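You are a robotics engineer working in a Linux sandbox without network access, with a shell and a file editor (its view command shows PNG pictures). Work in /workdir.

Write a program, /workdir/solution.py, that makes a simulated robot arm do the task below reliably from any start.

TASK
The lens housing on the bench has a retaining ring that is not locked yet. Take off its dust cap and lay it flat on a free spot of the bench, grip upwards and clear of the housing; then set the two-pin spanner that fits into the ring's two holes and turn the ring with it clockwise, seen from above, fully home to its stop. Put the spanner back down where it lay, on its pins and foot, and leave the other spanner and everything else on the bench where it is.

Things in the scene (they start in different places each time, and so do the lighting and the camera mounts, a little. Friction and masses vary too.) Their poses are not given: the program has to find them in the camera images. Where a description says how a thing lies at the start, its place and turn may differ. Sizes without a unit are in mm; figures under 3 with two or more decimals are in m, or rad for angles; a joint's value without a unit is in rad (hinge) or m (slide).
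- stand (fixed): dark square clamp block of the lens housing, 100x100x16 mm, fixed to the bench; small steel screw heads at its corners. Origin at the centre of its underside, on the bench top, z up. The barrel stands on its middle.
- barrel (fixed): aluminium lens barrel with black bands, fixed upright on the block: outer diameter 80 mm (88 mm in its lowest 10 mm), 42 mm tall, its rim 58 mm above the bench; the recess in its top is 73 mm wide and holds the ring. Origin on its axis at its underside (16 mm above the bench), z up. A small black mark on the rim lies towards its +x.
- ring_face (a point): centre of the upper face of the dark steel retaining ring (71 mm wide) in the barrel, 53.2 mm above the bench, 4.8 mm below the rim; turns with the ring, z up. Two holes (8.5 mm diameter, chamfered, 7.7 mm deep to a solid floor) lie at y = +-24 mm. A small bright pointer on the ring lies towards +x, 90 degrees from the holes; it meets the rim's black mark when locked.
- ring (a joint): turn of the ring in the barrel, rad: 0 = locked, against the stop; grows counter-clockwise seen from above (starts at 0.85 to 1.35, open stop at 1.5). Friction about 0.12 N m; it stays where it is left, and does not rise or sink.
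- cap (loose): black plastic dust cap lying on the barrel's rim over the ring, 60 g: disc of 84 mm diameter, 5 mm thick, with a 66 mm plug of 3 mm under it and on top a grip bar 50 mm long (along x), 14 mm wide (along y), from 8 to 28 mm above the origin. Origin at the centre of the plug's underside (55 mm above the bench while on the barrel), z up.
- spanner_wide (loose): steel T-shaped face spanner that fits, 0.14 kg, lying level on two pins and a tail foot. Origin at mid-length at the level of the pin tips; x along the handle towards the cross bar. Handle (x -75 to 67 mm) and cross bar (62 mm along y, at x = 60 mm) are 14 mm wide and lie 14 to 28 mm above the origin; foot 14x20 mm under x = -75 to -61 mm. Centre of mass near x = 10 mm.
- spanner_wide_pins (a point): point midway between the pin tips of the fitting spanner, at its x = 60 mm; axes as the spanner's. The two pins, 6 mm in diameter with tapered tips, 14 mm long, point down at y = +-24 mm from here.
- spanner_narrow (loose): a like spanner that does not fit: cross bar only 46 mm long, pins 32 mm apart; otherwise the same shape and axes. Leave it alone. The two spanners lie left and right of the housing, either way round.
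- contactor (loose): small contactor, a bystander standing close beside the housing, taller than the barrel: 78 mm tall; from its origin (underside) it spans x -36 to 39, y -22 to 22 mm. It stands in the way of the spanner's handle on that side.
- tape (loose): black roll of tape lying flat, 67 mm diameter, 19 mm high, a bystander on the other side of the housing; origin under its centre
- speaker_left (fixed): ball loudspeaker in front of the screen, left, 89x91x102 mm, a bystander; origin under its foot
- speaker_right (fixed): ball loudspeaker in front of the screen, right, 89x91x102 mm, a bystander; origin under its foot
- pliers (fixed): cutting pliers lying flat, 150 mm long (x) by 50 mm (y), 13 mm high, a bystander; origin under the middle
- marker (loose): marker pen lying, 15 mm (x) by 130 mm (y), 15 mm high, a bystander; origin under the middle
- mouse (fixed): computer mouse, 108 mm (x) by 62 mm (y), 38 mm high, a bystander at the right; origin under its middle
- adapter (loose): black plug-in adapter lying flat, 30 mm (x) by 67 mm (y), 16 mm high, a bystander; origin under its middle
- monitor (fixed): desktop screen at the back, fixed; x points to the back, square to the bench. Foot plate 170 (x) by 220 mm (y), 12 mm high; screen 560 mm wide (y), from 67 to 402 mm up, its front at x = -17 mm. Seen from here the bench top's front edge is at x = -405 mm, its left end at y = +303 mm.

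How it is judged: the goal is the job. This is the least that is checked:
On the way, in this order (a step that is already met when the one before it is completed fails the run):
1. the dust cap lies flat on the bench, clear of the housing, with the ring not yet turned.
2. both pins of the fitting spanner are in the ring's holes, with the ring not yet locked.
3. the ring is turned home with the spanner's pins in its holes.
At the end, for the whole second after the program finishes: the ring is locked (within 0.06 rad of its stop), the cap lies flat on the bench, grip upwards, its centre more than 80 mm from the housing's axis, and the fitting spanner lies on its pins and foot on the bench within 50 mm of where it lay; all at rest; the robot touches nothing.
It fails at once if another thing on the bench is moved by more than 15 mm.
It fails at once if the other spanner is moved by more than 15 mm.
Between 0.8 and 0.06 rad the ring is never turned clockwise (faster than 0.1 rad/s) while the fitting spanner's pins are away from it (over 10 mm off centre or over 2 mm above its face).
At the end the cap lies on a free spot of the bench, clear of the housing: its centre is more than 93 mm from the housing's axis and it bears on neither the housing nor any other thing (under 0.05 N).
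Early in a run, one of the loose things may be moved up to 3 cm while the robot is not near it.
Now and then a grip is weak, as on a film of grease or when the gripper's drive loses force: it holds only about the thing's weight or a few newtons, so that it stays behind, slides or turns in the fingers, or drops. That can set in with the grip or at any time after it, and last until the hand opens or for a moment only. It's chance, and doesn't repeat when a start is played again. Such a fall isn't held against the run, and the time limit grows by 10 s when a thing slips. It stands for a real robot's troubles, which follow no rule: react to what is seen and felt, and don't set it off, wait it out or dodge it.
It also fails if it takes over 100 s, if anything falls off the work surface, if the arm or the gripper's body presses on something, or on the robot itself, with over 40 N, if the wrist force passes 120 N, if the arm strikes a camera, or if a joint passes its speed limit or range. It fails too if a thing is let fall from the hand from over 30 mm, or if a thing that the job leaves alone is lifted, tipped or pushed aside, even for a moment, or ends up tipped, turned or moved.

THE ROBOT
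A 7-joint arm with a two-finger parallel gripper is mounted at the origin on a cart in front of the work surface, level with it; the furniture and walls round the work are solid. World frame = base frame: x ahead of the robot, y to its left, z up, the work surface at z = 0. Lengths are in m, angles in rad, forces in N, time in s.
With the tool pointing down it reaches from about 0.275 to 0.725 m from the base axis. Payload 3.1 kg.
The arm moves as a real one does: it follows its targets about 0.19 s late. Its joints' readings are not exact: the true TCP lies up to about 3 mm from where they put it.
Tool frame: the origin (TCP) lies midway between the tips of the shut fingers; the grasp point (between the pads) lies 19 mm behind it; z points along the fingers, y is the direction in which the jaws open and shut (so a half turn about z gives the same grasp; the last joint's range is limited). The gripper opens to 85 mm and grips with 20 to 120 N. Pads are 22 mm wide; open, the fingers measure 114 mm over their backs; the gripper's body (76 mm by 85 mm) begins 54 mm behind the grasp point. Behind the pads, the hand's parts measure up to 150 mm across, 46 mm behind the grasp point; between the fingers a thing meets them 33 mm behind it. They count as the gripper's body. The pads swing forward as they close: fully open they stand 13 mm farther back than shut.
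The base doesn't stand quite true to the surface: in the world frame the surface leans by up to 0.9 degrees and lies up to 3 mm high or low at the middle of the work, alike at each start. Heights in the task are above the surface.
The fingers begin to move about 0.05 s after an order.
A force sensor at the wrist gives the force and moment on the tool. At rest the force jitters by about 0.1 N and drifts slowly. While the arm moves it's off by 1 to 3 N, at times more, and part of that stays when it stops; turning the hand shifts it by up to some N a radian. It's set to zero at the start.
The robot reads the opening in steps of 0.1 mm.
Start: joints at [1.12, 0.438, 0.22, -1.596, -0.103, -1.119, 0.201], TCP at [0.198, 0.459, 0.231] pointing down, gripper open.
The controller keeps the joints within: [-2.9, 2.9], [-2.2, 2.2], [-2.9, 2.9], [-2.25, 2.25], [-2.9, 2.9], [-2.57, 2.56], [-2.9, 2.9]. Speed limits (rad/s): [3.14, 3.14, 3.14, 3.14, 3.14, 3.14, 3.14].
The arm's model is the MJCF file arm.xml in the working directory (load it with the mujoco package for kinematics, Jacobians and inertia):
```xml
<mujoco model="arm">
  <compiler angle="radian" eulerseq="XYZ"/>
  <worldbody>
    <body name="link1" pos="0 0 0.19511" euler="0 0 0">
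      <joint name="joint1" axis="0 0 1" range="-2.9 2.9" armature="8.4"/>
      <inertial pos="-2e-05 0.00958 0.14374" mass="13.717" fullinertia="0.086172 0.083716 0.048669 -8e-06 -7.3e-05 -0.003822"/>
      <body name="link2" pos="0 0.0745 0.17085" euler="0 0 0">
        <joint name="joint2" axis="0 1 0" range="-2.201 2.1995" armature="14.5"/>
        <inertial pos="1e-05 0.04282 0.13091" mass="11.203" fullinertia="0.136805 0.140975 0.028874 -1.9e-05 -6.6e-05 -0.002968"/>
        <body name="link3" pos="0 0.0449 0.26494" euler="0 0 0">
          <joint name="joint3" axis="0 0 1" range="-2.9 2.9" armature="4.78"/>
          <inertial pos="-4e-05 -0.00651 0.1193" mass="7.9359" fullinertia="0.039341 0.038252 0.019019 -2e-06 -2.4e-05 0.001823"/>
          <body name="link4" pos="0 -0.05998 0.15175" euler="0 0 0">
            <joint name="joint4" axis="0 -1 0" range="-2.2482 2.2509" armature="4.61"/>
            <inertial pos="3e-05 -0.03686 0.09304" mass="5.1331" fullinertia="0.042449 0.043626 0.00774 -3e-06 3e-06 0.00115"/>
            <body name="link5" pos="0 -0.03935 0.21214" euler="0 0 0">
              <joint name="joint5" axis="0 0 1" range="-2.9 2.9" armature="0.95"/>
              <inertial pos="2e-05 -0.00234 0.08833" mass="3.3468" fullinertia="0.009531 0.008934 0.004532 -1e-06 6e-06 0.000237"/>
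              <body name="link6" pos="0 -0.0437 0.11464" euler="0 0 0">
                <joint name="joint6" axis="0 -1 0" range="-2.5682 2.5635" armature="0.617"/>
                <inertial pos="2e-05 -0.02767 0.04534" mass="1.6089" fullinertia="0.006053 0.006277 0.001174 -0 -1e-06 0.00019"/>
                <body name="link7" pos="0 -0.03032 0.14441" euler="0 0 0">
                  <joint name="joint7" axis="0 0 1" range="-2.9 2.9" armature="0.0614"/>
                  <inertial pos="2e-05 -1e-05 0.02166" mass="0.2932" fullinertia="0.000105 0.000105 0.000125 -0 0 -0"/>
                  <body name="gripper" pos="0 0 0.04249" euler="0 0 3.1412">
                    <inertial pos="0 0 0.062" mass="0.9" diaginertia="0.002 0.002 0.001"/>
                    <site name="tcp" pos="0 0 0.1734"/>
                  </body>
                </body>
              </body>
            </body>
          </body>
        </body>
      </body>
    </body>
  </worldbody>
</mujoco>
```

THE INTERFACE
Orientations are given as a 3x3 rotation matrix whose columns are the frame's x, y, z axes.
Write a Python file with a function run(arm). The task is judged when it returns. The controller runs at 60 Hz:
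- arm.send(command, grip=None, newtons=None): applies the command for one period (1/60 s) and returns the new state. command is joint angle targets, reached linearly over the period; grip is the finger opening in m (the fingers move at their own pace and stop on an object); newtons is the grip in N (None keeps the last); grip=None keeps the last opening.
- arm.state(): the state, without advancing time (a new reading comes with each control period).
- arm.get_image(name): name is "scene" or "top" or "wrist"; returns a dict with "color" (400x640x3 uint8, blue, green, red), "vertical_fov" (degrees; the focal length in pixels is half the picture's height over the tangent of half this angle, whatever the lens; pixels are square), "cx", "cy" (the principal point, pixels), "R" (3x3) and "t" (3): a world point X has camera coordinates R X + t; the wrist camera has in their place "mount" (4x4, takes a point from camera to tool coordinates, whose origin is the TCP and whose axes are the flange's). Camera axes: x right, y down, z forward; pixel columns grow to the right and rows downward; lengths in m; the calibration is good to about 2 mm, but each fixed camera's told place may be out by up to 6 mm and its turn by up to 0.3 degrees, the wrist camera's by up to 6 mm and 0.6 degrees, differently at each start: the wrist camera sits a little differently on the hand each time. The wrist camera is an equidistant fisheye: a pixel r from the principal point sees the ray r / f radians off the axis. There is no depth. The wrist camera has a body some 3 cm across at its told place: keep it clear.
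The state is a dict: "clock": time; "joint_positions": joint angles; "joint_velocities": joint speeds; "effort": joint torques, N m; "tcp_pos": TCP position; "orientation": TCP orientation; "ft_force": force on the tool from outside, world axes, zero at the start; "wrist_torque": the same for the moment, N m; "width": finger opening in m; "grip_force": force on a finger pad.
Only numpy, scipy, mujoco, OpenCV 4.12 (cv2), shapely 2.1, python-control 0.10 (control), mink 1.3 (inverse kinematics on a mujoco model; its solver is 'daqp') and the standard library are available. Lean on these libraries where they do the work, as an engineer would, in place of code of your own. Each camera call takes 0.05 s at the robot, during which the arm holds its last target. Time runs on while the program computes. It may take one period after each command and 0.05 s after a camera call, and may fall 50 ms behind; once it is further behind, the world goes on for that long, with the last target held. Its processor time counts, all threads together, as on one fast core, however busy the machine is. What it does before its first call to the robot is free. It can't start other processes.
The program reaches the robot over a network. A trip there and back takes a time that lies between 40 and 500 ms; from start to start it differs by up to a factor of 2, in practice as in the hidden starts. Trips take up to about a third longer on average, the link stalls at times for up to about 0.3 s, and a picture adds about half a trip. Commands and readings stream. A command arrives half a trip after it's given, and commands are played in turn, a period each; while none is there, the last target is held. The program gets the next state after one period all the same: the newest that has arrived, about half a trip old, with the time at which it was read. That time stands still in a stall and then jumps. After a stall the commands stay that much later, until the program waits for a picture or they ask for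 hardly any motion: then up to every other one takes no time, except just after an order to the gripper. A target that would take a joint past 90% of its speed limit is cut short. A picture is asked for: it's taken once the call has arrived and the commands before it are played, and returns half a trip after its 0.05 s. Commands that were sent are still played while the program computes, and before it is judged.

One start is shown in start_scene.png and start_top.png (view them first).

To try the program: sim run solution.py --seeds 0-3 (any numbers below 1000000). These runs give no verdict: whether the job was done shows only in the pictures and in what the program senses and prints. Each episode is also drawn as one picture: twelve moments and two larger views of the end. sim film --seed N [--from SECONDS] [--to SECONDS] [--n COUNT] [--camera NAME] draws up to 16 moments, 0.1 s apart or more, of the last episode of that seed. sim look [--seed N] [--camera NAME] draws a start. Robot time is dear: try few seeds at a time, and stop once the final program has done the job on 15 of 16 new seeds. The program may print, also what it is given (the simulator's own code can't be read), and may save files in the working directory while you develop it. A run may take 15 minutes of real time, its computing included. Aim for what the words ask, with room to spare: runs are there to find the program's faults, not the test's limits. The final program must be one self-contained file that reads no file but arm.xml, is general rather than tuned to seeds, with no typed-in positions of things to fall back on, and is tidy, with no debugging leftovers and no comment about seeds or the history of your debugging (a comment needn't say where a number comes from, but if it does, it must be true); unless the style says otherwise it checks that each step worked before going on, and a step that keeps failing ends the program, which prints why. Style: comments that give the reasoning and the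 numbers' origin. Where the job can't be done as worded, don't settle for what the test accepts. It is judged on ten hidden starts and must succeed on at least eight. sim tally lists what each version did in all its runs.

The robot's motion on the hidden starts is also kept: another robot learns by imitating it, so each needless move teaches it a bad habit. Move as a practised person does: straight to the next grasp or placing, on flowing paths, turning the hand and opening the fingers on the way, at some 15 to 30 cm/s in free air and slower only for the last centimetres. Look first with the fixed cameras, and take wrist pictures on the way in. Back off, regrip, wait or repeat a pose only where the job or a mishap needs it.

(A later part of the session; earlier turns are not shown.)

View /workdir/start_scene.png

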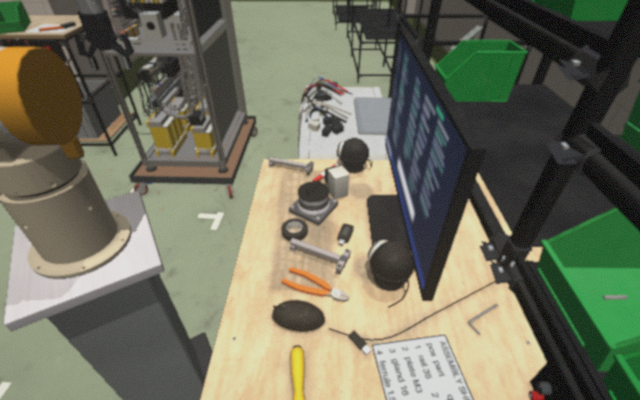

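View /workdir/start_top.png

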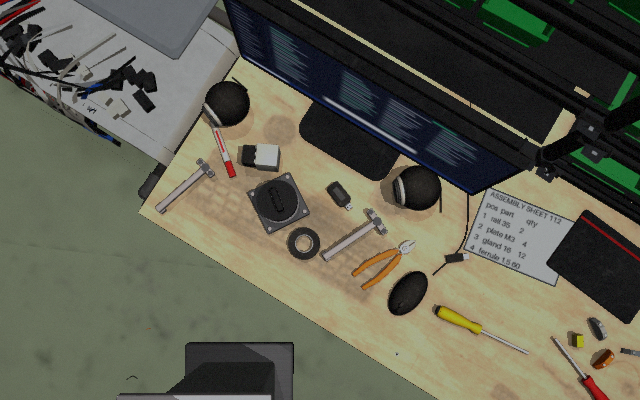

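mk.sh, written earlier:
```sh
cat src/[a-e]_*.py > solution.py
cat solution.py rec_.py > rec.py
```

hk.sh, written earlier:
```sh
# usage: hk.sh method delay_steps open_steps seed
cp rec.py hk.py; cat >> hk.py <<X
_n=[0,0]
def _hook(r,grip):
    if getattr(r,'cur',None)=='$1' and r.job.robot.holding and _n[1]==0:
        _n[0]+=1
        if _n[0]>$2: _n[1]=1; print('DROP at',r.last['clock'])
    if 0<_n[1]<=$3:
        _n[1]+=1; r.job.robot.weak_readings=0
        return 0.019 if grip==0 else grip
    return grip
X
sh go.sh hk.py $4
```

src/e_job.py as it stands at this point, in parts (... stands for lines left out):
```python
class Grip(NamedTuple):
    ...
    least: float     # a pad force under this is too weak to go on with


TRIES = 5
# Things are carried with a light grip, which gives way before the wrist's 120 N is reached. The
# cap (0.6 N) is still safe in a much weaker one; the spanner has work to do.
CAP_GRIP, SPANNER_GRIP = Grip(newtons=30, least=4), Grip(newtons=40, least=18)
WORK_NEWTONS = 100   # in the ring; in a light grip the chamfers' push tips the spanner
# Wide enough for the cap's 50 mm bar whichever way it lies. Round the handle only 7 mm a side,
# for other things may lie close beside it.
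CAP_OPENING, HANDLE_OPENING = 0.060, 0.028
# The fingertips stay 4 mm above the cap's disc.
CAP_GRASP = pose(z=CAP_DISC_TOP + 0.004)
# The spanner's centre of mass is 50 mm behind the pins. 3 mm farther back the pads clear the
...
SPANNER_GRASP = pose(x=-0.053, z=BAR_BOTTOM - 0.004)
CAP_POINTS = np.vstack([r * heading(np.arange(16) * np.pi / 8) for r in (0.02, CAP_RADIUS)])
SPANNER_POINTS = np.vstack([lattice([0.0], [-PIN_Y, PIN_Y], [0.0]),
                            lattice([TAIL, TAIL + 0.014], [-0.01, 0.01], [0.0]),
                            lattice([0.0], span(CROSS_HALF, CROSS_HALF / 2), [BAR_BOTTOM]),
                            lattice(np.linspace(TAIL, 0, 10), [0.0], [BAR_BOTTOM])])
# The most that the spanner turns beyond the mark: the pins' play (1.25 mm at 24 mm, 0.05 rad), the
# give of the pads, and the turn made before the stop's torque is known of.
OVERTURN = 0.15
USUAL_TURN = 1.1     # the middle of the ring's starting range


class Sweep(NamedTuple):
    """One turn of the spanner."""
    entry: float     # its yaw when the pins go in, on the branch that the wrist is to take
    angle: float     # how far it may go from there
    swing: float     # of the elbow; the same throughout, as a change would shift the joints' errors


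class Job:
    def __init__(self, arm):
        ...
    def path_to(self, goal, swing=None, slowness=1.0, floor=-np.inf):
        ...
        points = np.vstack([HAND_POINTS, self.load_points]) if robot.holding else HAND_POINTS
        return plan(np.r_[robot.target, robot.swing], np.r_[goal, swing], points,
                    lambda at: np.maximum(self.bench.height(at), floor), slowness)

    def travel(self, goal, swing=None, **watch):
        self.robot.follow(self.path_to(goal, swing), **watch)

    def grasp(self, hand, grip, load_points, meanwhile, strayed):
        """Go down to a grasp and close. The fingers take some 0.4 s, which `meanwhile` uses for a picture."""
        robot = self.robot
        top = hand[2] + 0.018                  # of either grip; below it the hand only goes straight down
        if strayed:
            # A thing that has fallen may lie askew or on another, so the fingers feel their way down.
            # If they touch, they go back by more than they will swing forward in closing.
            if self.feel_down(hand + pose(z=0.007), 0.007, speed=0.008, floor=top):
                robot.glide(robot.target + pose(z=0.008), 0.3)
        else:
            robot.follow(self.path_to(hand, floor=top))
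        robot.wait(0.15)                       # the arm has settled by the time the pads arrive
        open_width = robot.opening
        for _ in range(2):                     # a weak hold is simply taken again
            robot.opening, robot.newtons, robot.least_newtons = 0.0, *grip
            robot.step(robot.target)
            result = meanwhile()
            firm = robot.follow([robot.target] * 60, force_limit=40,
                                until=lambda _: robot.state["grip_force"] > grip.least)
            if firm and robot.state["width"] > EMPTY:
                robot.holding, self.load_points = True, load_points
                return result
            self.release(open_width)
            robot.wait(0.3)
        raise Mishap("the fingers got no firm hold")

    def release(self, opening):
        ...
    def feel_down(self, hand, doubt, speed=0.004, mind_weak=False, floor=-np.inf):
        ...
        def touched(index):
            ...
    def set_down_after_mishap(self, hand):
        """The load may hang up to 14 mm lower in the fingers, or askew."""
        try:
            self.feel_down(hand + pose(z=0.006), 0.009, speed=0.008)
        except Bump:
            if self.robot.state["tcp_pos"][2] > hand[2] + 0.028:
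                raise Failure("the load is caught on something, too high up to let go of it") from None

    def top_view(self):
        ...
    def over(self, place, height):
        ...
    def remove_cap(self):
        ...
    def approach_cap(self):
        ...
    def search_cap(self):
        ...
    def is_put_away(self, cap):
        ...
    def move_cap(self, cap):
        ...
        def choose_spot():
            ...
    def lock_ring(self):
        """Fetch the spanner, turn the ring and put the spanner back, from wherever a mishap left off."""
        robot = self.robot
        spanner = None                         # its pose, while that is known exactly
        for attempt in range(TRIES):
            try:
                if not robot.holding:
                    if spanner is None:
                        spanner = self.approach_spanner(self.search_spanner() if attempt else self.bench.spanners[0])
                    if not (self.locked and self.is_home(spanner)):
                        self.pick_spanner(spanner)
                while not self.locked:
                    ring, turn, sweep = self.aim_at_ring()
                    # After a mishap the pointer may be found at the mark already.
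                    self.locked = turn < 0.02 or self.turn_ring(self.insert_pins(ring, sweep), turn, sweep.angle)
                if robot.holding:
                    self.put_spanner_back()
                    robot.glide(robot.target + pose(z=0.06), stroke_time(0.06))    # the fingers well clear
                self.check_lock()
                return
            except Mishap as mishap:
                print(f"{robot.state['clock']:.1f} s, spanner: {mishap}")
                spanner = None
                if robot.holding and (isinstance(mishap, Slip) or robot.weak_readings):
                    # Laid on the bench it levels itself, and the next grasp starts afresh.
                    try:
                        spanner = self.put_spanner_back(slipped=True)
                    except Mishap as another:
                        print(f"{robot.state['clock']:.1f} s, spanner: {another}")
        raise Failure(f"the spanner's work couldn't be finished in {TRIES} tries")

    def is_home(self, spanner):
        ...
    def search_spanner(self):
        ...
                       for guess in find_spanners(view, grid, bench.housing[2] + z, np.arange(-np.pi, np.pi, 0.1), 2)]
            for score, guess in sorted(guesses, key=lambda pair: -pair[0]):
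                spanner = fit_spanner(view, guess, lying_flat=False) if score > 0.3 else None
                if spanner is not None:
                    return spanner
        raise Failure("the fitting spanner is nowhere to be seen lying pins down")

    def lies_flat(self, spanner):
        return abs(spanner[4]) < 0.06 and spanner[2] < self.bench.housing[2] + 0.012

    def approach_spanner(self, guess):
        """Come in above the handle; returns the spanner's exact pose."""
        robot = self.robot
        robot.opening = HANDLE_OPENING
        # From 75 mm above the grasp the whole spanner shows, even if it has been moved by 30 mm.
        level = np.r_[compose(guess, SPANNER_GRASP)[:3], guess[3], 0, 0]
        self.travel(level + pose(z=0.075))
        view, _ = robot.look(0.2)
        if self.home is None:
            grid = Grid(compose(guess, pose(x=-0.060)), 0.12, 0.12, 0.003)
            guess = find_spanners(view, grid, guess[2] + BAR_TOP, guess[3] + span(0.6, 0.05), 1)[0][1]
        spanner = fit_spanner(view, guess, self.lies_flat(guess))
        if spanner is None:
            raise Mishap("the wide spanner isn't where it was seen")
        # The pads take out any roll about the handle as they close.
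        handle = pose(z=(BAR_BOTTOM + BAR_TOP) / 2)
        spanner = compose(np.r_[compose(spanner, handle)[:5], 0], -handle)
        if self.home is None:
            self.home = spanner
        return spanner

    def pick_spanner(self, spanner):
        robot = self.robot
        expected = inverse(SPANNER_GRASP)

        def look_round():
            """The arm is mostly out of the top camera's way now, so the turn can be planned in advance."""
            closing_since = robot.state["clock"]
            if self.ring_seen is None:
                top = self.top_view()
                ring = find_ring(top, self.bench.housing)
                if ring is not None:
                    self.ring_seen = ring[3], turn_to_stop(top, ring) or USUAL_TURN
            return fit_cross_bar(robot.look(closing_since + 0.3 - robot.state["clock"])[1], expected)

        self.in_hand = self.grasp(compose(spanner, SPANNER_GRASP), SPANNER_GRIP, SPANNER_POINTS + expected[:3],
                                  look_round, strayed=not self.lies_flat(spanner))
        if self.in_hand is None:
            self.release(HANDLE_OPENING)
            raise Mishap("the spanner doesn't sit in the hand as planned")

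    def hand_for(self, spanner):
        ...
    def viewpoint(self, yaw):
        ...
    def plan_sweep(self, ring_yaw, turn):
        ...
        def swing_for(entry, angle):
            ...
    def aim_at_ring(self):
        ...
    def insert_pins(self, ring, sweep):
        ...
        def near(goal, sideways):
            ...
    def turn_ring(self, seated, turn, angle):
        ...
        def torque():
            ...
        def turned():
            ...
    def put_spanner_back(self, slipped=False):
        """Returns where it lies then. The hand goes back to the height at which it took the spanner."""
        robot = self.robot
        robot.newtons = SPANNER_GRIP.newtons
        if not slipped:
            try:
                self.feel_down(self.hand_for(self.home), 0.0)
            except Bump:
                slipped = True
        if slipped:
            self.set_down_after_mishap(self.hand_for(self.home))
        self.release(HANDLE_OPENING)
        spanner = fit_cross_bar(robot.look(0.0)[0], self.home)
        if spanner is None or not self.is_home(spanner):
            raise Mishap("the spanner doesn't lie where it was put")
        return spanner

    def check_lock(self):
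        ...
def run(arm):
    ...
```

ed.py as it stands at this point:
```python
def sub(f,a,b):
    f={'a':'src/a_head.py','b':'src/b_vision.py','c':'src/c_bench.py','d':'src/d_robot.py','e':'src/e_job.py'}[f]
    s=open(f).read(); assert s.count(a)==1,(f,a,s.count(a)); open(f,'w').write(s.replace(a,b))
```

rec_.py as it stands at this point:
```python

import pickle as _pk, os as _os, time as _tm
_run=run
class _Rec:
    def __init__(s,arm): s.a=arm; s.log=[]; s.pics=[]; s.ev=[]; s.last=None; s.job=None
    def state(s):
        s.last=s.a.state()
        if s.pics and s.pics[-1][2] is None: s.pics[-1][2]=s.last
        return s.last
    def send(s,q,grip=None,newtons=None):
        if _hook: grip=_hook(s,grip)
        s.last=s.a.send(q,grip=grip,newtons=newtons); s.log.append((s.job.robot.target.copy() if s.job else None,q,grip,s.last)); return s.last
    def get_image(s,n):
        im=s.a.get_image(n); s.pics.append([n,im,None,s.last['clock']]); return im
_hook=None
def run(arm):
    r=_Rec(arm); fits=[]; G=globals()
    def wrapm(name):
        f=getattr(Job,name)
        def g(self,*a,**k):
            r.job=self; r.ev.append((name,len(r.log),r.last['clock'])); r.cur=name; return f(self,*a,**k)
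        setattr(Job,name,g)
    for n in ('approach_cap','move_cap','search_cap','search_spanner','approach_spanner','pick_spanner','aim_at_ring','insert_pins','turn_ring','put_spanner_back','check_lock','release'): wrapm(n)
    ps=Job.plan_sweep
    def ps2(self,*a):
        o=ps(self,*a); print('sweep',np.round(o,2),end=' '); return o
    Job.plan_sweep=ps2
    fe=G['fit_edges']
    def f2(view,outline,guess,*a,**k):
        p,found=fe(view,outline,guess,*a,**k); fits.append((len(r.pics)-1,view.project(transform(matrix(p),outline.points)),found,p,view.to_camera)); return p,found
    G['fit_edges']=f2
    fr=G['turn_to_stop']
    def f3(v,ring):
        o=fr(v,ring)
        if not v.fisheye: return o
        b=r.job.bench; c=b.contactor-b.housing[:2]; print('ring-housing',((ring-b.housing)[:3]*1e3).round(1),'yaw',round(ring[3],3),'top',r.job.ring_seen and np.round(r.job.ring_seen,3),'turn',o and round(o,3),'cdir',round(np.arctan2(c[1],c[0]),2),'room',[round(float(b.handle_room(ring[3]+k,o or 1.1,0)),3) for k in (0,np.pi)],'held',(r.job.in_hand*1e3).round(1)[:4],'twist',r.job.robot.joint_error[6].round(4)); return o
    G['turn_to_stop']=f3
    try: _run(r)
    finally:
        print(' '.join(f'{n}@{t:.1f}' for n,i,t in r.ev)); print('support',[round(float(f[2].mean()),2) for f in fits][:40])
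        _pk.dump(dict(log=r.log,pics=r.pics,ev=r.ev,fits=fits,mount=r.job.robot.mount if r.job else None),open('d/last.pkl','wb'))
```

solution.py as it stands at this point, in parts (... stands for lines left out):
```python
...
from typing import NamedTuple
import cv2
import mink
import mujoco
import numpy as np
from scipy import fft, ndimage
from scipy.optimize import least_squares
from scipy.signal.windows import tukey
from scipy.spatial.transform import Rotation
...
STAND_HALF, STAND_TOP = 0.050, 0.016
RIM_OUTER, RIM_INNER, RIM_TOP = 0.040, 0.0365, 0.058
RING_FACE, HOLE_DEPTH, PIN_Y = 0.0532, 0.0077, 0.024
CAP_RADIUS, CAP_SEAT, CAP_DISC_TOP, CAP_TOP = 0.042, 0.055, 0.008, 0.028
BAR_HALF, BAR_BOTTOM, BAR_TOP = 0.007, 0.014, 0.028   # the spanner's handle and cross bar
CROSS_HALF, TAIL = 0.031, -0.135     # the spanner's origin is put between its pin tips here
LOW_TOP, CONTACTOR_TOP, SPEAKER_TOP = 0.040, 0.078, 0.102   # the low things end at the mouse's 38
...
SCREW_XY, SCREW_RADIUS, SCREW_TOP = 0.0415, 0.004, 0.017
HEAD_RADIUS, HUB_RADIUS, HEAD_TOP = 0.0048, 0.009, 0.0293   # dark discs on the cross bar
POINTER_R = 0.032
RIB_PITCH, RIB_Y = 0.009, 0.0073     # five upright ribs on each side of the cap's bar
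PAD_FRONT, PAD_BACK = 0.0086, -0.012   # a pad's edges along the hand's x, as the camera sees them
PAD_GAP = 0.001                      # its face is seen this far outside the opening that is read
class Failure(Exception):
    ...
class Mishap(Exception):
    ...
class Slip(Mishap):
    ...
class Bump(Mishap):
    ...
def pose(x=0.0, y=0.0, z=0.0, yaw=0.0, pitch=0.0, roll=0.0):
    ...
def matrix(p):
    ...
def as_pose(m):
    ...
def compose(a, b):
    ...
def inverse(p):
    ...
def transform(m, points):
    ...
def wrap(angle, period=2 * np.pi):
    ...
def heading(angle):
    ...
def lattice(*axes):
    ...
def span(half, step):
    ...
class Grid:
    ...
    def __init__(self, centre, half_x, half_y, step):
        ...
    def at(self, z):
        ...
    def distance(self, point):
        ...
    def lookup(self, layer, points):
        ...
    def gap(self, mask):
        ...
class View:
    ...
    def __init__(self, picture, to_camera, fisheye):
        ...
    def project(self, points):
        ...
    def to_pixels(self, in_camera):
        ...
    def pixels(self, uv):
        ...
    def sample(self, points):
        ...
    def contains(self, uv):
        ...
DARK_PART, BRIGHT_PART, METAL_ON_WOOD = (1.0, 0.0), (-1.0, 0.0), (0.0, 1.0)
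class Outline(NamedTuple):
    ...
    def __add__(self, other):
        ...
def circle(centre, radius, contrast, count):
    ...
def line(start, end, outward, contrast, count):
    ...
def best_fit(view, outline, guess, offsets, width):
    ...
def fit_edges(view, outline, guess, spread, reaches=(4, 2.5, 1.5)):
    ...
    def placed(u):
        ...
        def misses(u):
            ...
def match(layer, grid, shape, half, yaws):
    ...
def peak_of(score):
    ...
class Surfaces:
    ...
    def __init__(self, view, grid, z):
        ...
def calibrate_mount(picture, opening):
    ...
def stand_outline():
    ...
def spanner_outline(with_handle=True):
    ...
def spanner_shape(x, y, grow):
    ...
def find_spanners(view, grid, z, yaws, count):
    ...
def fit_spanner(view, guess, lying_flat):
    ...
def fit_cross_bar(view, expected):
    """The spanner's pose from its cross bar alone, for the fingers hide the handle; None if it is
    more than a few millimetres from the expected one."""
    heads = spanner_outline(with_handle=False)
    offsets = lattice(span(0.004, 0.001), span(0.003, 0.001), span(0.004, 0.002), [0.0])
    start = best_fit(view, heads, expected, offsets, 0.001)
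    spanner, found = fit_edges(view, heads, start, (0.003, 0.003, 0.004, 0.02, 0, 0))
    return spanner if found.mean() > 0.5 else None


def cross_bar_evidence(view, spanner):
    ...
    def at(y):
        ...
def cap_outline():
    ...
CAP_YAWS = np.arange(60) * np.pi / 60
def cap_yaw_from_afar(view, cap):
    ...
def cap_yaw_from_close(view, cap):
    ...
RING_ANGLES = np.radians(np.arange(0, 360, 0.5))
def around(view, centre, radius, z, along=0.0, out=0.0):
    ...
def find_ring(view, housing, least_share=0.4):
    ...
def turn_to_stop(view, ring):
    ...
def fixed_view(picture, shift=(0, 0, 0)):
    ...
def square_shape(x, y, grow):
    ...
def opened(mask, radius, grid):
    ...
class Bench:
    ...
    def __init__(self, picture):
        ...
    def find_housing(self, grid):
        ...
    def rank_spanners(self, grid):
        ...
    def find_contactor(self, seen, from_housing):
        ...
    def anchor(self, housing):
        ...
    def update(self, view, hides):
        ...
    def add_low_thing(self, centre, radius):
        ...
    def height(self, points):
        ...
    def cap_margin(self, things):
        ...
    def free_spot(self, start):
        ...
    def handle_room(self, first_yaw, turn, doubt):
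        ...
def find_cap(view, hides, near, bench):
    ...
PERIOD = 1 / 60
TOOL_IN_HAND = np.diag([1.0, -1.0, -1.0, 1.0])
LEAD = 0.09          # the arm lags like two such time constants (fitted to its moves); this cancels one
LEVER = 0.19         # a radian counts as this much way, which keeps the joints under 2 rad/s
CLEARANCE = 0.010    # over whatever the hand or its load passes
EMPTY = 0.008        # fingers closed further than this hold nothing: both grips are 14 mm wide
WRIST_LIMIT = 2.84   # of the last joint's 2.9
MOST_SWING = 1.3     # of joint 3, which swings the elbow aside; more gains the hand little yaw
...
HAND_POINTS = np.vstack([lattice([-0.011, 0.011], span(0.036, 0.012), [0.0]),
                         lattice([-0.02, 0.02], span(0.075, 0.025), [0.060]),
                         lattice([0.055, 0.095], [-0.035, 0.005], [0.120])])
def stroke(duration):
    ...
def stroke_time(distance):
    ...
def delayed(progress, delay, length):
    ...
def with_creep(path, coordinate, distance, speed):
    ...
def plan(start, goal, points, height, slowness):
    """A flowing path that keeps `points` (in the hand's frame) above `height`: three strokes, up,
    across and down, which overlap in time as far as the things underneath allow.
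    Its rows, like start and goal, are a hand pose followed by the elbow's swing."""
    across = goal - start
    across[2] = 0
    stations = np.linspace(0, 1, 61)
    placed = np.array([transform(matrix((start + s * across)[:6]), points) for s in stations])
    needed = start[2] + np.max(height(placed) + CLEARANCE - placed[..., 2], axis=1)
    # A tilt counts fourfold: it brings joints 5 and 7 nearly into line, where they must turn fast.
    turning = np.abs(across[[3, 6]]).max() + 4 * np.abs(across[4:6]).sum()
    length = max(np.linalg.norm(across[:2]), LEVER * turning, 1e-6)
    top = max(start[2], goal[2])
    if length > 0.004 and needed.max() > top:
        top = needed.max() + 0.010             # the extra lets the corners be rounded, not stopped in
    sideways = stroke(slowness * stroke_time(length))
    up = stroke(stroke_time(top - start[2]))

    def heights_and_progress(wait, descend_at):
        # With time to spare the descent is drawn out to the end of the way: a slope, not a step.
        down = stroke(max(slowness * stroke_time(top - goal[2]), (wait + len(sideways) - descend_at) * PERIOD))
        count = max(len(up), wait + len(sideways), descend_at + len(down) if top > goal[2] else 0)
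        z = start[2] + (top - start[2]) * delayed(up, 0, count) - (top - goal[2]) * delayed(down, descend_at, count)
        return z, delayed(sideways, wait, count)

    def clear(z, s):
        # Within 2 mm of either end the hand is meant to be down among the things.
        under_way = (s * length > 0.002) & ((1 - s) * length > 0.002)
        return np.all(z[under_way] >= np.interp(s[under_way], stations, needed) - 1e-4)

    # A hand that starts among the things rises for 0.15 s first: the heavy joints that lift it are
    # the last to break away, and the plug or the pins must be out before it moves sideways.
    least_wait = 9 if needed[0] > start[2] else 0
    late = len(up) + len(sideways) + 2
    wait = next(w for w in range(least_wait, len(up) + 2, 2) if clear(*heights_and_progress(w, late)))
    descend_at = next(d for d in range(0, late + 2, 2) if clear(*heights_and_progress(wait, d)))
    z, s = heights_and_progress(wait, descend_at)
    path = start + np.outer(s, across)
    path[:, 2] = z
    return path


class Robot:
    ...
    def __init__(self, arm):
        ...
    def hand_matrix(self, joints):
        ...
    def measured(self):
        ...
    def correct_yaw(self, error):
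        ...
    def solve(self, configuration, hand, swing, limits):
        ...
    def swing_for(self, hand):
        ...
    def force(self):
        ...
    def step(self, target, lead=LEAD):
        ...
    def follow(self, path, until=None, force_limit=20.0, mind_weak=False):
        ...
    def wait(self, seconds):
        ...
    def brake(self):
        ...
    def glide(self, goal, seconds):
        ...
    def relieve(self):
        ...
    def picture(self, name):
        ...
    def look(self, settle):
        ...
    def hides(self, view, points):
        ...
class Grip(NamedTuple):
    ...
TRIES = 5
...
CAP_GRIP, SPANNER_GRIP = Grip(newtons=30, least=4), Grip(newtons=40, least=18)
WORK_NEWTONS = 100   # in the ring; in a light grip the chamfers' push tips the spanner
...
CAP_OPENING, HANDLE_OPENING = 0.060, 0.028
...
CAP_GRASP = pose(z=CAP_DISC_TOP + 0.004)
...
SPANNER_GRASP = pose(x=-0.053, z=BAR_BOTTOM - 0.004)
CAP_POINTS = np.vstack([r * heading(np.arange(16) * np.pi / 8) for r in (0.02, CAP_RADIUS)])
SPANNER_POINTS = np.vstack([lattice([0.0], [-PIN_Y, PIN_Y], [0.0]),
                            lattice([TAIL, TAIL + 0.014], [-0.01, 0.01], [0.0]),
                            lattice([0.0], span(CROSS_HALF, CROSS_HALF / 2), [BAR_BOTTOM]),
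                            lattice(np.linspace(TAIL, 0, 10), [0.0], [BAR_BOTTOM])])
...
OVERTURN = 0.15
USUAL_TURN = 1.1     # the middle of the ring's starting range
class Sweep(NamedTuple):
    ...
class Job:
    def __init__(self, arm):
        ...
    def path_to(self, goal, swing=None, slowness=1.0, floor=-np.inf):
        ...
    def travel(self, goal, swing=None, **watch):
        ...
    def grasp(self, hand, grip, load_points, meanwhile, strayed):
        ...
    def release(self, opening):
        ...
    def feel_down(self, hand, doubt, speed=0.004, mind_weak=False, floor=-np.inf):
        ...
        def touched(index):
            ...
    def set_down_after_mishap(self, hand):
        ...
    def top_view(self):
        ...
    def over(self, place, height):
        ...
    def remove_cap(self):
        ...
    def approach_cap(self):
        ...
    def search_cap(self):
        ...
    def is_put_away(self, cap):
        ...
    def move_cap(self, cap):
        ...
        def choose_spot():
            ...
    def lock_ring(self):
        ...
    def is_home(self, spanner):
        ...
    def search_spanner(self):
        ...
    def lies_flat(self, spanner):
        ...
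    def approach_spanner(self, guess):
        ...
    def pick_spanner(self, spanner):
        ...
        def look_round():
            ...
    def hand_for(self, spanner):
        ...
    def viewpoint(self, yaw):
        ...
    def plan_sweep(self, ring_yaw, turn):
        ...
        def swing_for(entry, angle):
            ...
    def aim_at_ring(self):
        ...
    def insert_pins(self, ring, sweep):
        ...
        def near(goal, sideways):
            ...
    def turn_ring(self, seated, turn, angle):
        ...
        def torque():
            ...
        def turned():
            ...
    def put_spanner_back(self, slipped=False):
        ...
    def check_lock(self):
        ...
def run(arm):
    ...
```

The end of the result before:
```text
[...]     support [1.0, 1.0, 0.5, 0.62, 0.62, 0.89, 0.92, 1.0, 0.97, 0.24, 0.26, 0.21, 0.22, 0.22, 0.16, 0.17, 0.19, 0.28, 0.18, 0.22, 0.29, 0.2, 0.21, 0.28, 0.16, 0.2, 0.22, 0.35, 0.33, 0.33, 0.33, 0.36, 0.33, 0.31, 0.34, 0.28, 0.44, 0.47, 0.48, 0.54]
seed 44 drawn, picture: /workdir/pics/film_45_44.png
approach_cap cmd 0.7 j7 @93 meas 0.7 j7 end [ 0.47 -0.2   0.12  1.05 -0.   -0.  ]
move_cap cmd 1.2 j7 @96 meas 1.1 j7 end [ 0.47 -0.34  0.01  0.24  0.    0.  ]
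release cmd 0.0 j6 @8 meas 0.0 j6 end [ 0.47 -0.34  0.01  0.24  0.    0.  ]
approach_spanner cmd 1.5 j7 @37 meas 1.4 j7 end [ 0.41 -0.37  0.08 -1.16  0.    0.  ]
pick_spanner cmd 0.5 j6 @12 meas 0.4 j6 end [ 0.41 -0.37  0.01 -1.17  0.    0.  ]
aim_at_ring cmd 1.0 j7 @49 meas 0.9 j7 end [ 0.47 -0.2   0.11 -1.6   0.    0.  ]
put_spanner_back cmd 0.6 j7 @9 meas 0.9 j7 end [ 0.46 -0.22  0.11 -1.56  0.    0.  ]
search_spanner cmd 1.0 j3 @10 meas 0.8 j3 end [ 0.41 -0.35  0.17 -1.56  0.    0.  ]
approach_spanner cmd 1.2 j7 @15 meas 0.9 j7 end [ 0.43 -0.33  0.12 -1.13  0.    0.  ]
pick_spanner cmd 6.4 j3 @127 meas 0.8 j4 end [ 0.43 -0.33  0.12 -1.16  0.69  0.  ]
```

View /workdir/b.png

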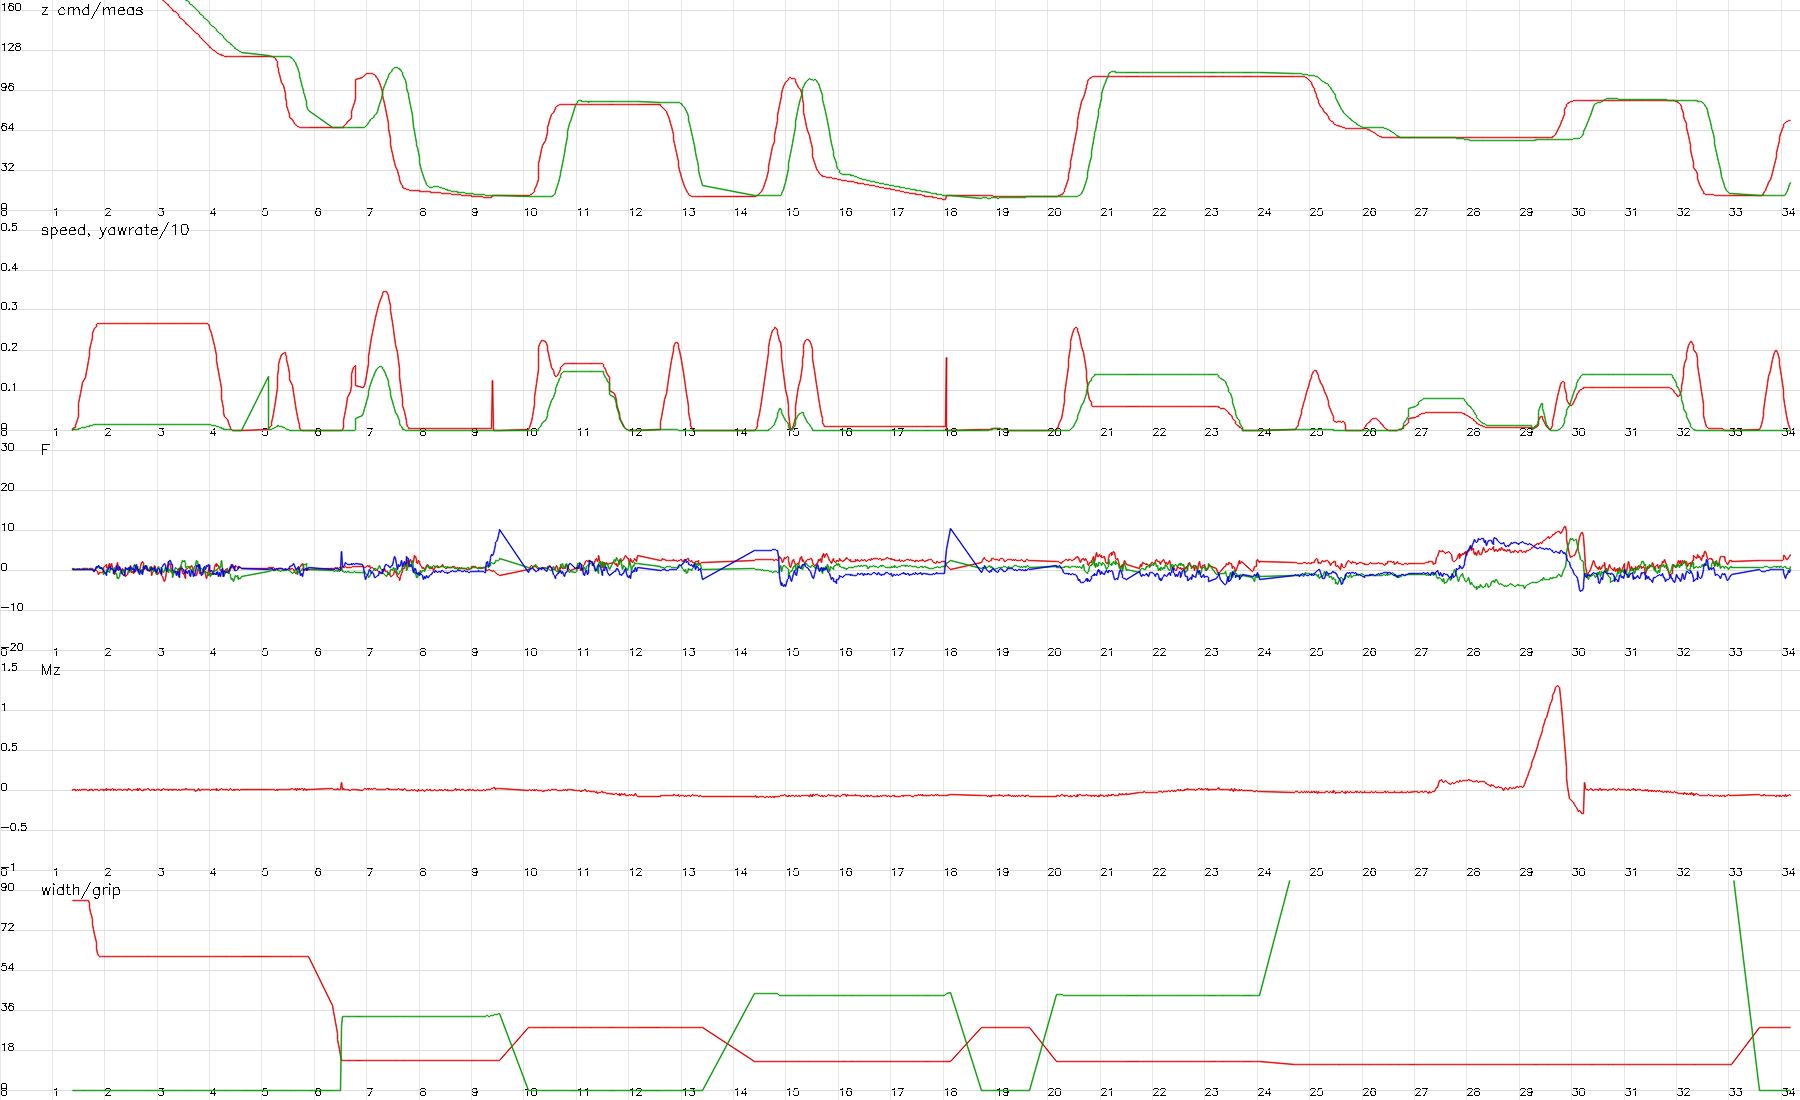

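```bash
cd /workdir && python - <<'E'
from ed import sub
sub('d','''    # A tilt counts fourfold: it brings joints 5 and 7 nearly into line, where they must turn fast.
    turning = np.abs(across[[3, 6]]).max() + 4 * np.abs(across[4:6]).sum()
    length = max(np.linalg.norm(across[:2]), LEVER * turning, 1e-6)
''','''    length = max(np.linalg.norm(across[:2]), LEVER * np.abs(across[3:]).max(), 1e-6)
''')
sub('b',"lattice(span(0.004, 0.001), span(0.003, 0.001), span(0.004, 0.002), [0.0])\n    start = best_fit(view, heads","lattice(span(0.007, 0.001), span(0.007, 0.001), span(0.004, 0.002), [0.0])\n    start = best_fit(view, heads")
sub('e','''                    if not (self.locked and self.is_home(spanner)):
                        self.pick_spanner(spanner)
''','''                    if not self.is_home(spanner):
                        spanner = self.bring_spanner_home(spanner)
                    if not self.locked:
                        self.pick_spanner(spanner)
''')
sub('e','''                    self.put_spanner_back()
                    robot.glide(robot.target + pose(z=0.06), stroke_time(0.06))    # the fingers well clear
''','''                    self.put_spanner_back()
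                robot.glide(robot.target + pose(z=0.06), stroke_time(0.06))        # the fingers well clear
''')
s=open('src/e_job.py').read()
i=s.index('    def lies_flat('); j=s.index('    def pick_spanner')
s=s[:i]+'''    def approach_spanner(self, guess):
        """Come in above the handle; returns the spanner's exact pose."""
        robot = self.robot
        robot.opening = HANDLE_OPENING
        # From 75 mm above the grasp the whole spanner shows, even if it has been moved by 30 mm.
        self.travel(upright_grasp(guess) + pose(z=0.075))
        view, _ = robot.look(0.2)
        if self.home is None:
            grid = Grid(compose(guess, pose(x=-0.060)), 0.12, 0.12, 0.003)
            guess = find_spanners(view, grid, guess[2] + BAR_TOP, guess[3] + span(0.6, 0.05), 1)[0][1]
        spanner = fit_spanner(view, guess, lying_flat=self.home is None or self.is_home(guess))
        if spanner is None:
            raise Mishap("the wide spanner isn't where it was seen")
        if self.home is None:
            self.home = spanner
        return spanner

    def bring_spanner_home(self, spanner):
        """A fallen spanner may lean on something. A hand tilted to match would swing the arm into the
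        screen, so it is taken as it lies; in the lightest grip it turns level on meeting the bench."""
        robot = self.robot
        hand = upright_grasp(spanner)
        points = transform(np.linalg.inv(matrix(hand)) @ matrix(spanner), SPANNER_POINTS)
        self.grasp(hand, SPANNER_GRIP, points, strayed=True)
        above_home = upright_grasp(self.home) + pose(z=0.004)
        droop = -points[:, 2].min()
        self.travel(above_home + pose(z=droop))
        robot.newtons = LEAST_NEWTONS
        robot.follow(robot.target - np.outer(stroke(0.4 + droop / 0.04), pose(z=droop)), force_limit=40)
        robot.wait(0.2)
        return self.let_go_of_spanner()

'''+s[j:]
open('src/e_job.py','w').write(s)
sub('e','''        self.in_hand = self.grasp(compose(spanner, SPANNER_GRASP), SPANNER_GRIP, SPANNER_POINTS + expected[:3],
                                  look_round, strayed=not self.lies_flat(spanner))''','''        self.in_hand = self.grasp(upright_grasp(spanner), SPANNER_GRIP, SPANNER_POINTS + expected[:3], look_round)''')
sub('e',"def grasp(self, hand, grip, load_points, meanwhile, strayed):","def grasp(self, hand, grip, load_points, meanwhile=lambda: None, strayed=False):")
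sub('e','''            self.set_down_after_mishap(self.hand_for(self.home))
        self.release(HANDLE_OPENING)
        spanner = fit_cross_bar(robot.look(0.0)[0], self.home)''','''            self.set_down_after_mishap(self.hand_for(self.home))
        return self.let_go_of_spanner()

    def let_go_of_spanner(self):
        self.release(HANDLE_OPENING)
        spanner = fit_cross_bar(self.robot.look(0.0)[0], self.home)''')
sub('e','''class Sweep(''','''def upright_grasp(spanner):
    """The hand, pointing straight down, at the spanner's handle however that lies."""
    middle = pose(z=(BAR_BOTTOM + BAR_TOP) / 2)
    handle = compose(spanner, pose(x=SPANNER_GRASP[0]) + middle)
    return pose(*handle[:3], spanner[3]) - middle + pose(z=SPANNER_GRASP[2])


class Sweep(''')
sub('e','''WORK_NEWTONS = 100 ''','''LEAST_NEWTONS = 20   # the gripper's lower limit
WORK_NEWTONS = 100 ''')
sub('e','''        """The load may hang up to 14 mm lower in the fingers, or askew."""
''','''        """The load may hang up to 14 mm lower in the fingers, or askew."""
''')
E
sed -i "s/'approach_spanner',/'approach_spanner','bring_spanner_home',/" rec_.py; sh mk.sh;  sh hk.sh aim_at_ring 45 25 44; python pl.py 44; sh hk.sh put_spanner_back 0 40 8
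```

View /workdir/a.png

```text
seed 44: ran (42.41 s, 1.52 s of it while the program computed)
  peaks (forces smoothed over 0.04 s; joint_speed as a share of its limit): {'wrist_N': 16.07, 'joint_speed': 0.49}
  printed:
    sweep [-1.88  1.45 -0.4 ] DROP at 14.475
    15.1 s, spanner: the grip has lost its force
    15.5 s, spanner: the fingers have closed on nothing: the thing slipped out
    sweep [-1.88  1.45 -0.4 ] ring-housing [0.5 2.5 0.1] yaw 1.241 top [1.258 1.302] turn 1.293 cdir -2.38 room [-0.007, 0.096] held [53.5 -0.4 -9.7 -0. ] twist 0.014
    sweep [-1.9   1.44 -0.4 ] the ring's pointer stands 0.001 rad from the mark
    done: cap on the bench, ring at its stop, spanner back in its place
    approach_cap@0.9 move_cap@4.8 release@9.2 approach_spanner@9.8 pick_spanner@12.0 aim_at_ring@13.7 put_spanner_back@15.1 search_spanner@15.5 approach_spanner@19.0 bring_spanner_home@20.5 release@26.5 pick_spanner@27.0 aim_at_ring@28.5 insert_pins@31.1 turn_ring@33.1 put_spanner_back@36.4 release@39.2 check_lock@40.5
    support [1.0, 1.0, 0.52, 0.75, 0.65, 0.91, 0.92, 1.0, 0.98, 0.33, 0.36, 0.29, 0.28, 0.27, 0.26, 0.19, 0.16, 0.2, 0.31, 0.28, 0.3, 0.24, 0.29, 0.27, 0.28, 0.3, 0.27, 0.29, 0.32, 0.36, 0.41, 0.41, 0.3, 0.32, 0.32, 0.35, 0.73, 0.73, 0.73, 0.73]
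seed 44 drawn, picture: /workdir/pics/film_46_44.png
seed 8: ran (52.04 s, 7.41 s of it while the program computed)
  peaks (forces smoothed over 0.04 s; joint_speed as a share of its limit): {'wrist_N': 12.41, 'joint_speed': 0.42}
  printed:
    sweep [0.46 1.44 0.  ] ring-housing [0.4 0.7 0. ] yaw 0.468 top [0.465 1.294] turn 1.288 cdir 0.54 room [0.076, -0.007] held [ 52.7  -0.  -12.7   0.4] twist 0.0207
    sweep [0.47 1.44 0.  ] DROP at 21.6
    23.0 s, spanner: the fingers have closed on nothing: the thing slipped out
    31.4 s, spanner: the wide spanner isn't where it was seen
    35.5 s, spanner: the wide spanner isn't where it was seen
    43.5 s, spanner: the wide spanner isn't where it was seen
    stopped: the fitting spanner is nowhere to be seen lying pins down
    approach_cap@0.9 move_cap@4.6 release@8.6 approach_spanner@9.0 pick_spanner@11.5 aim_at_ring@12.9 insert_pins@15.6 turn_ring@18.3 put_spanner_back@21.6 search_spanner@23.0 approach_spanner@29.7 search_spanner@31.4 approach_spanner@33.4 search_spanner@35.5 approach_spanner@40.2 search_spanner@43.5
    support [1.0, 1.0, 0.54, 0.71, 0.75, 0.96, 0.96, 1.0, 0.98, 0.92, 0.82, 0.88, 0.28, 0.28, 0.3, 0.3, 0.29, 0.29, 0.24, 0.29, 0.28, 0.27, 0.26, 0.29, 0.33, 0.28, 0.31, 0.28, 0.21, 0.27, 0.16, 0.17, 0.15, 0.15, 0.14, 0.16, 0.2, 0.26, 0.22, 0.28]
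seed 8 drawn, picture: /workdir/pics/film_47_8.png
```

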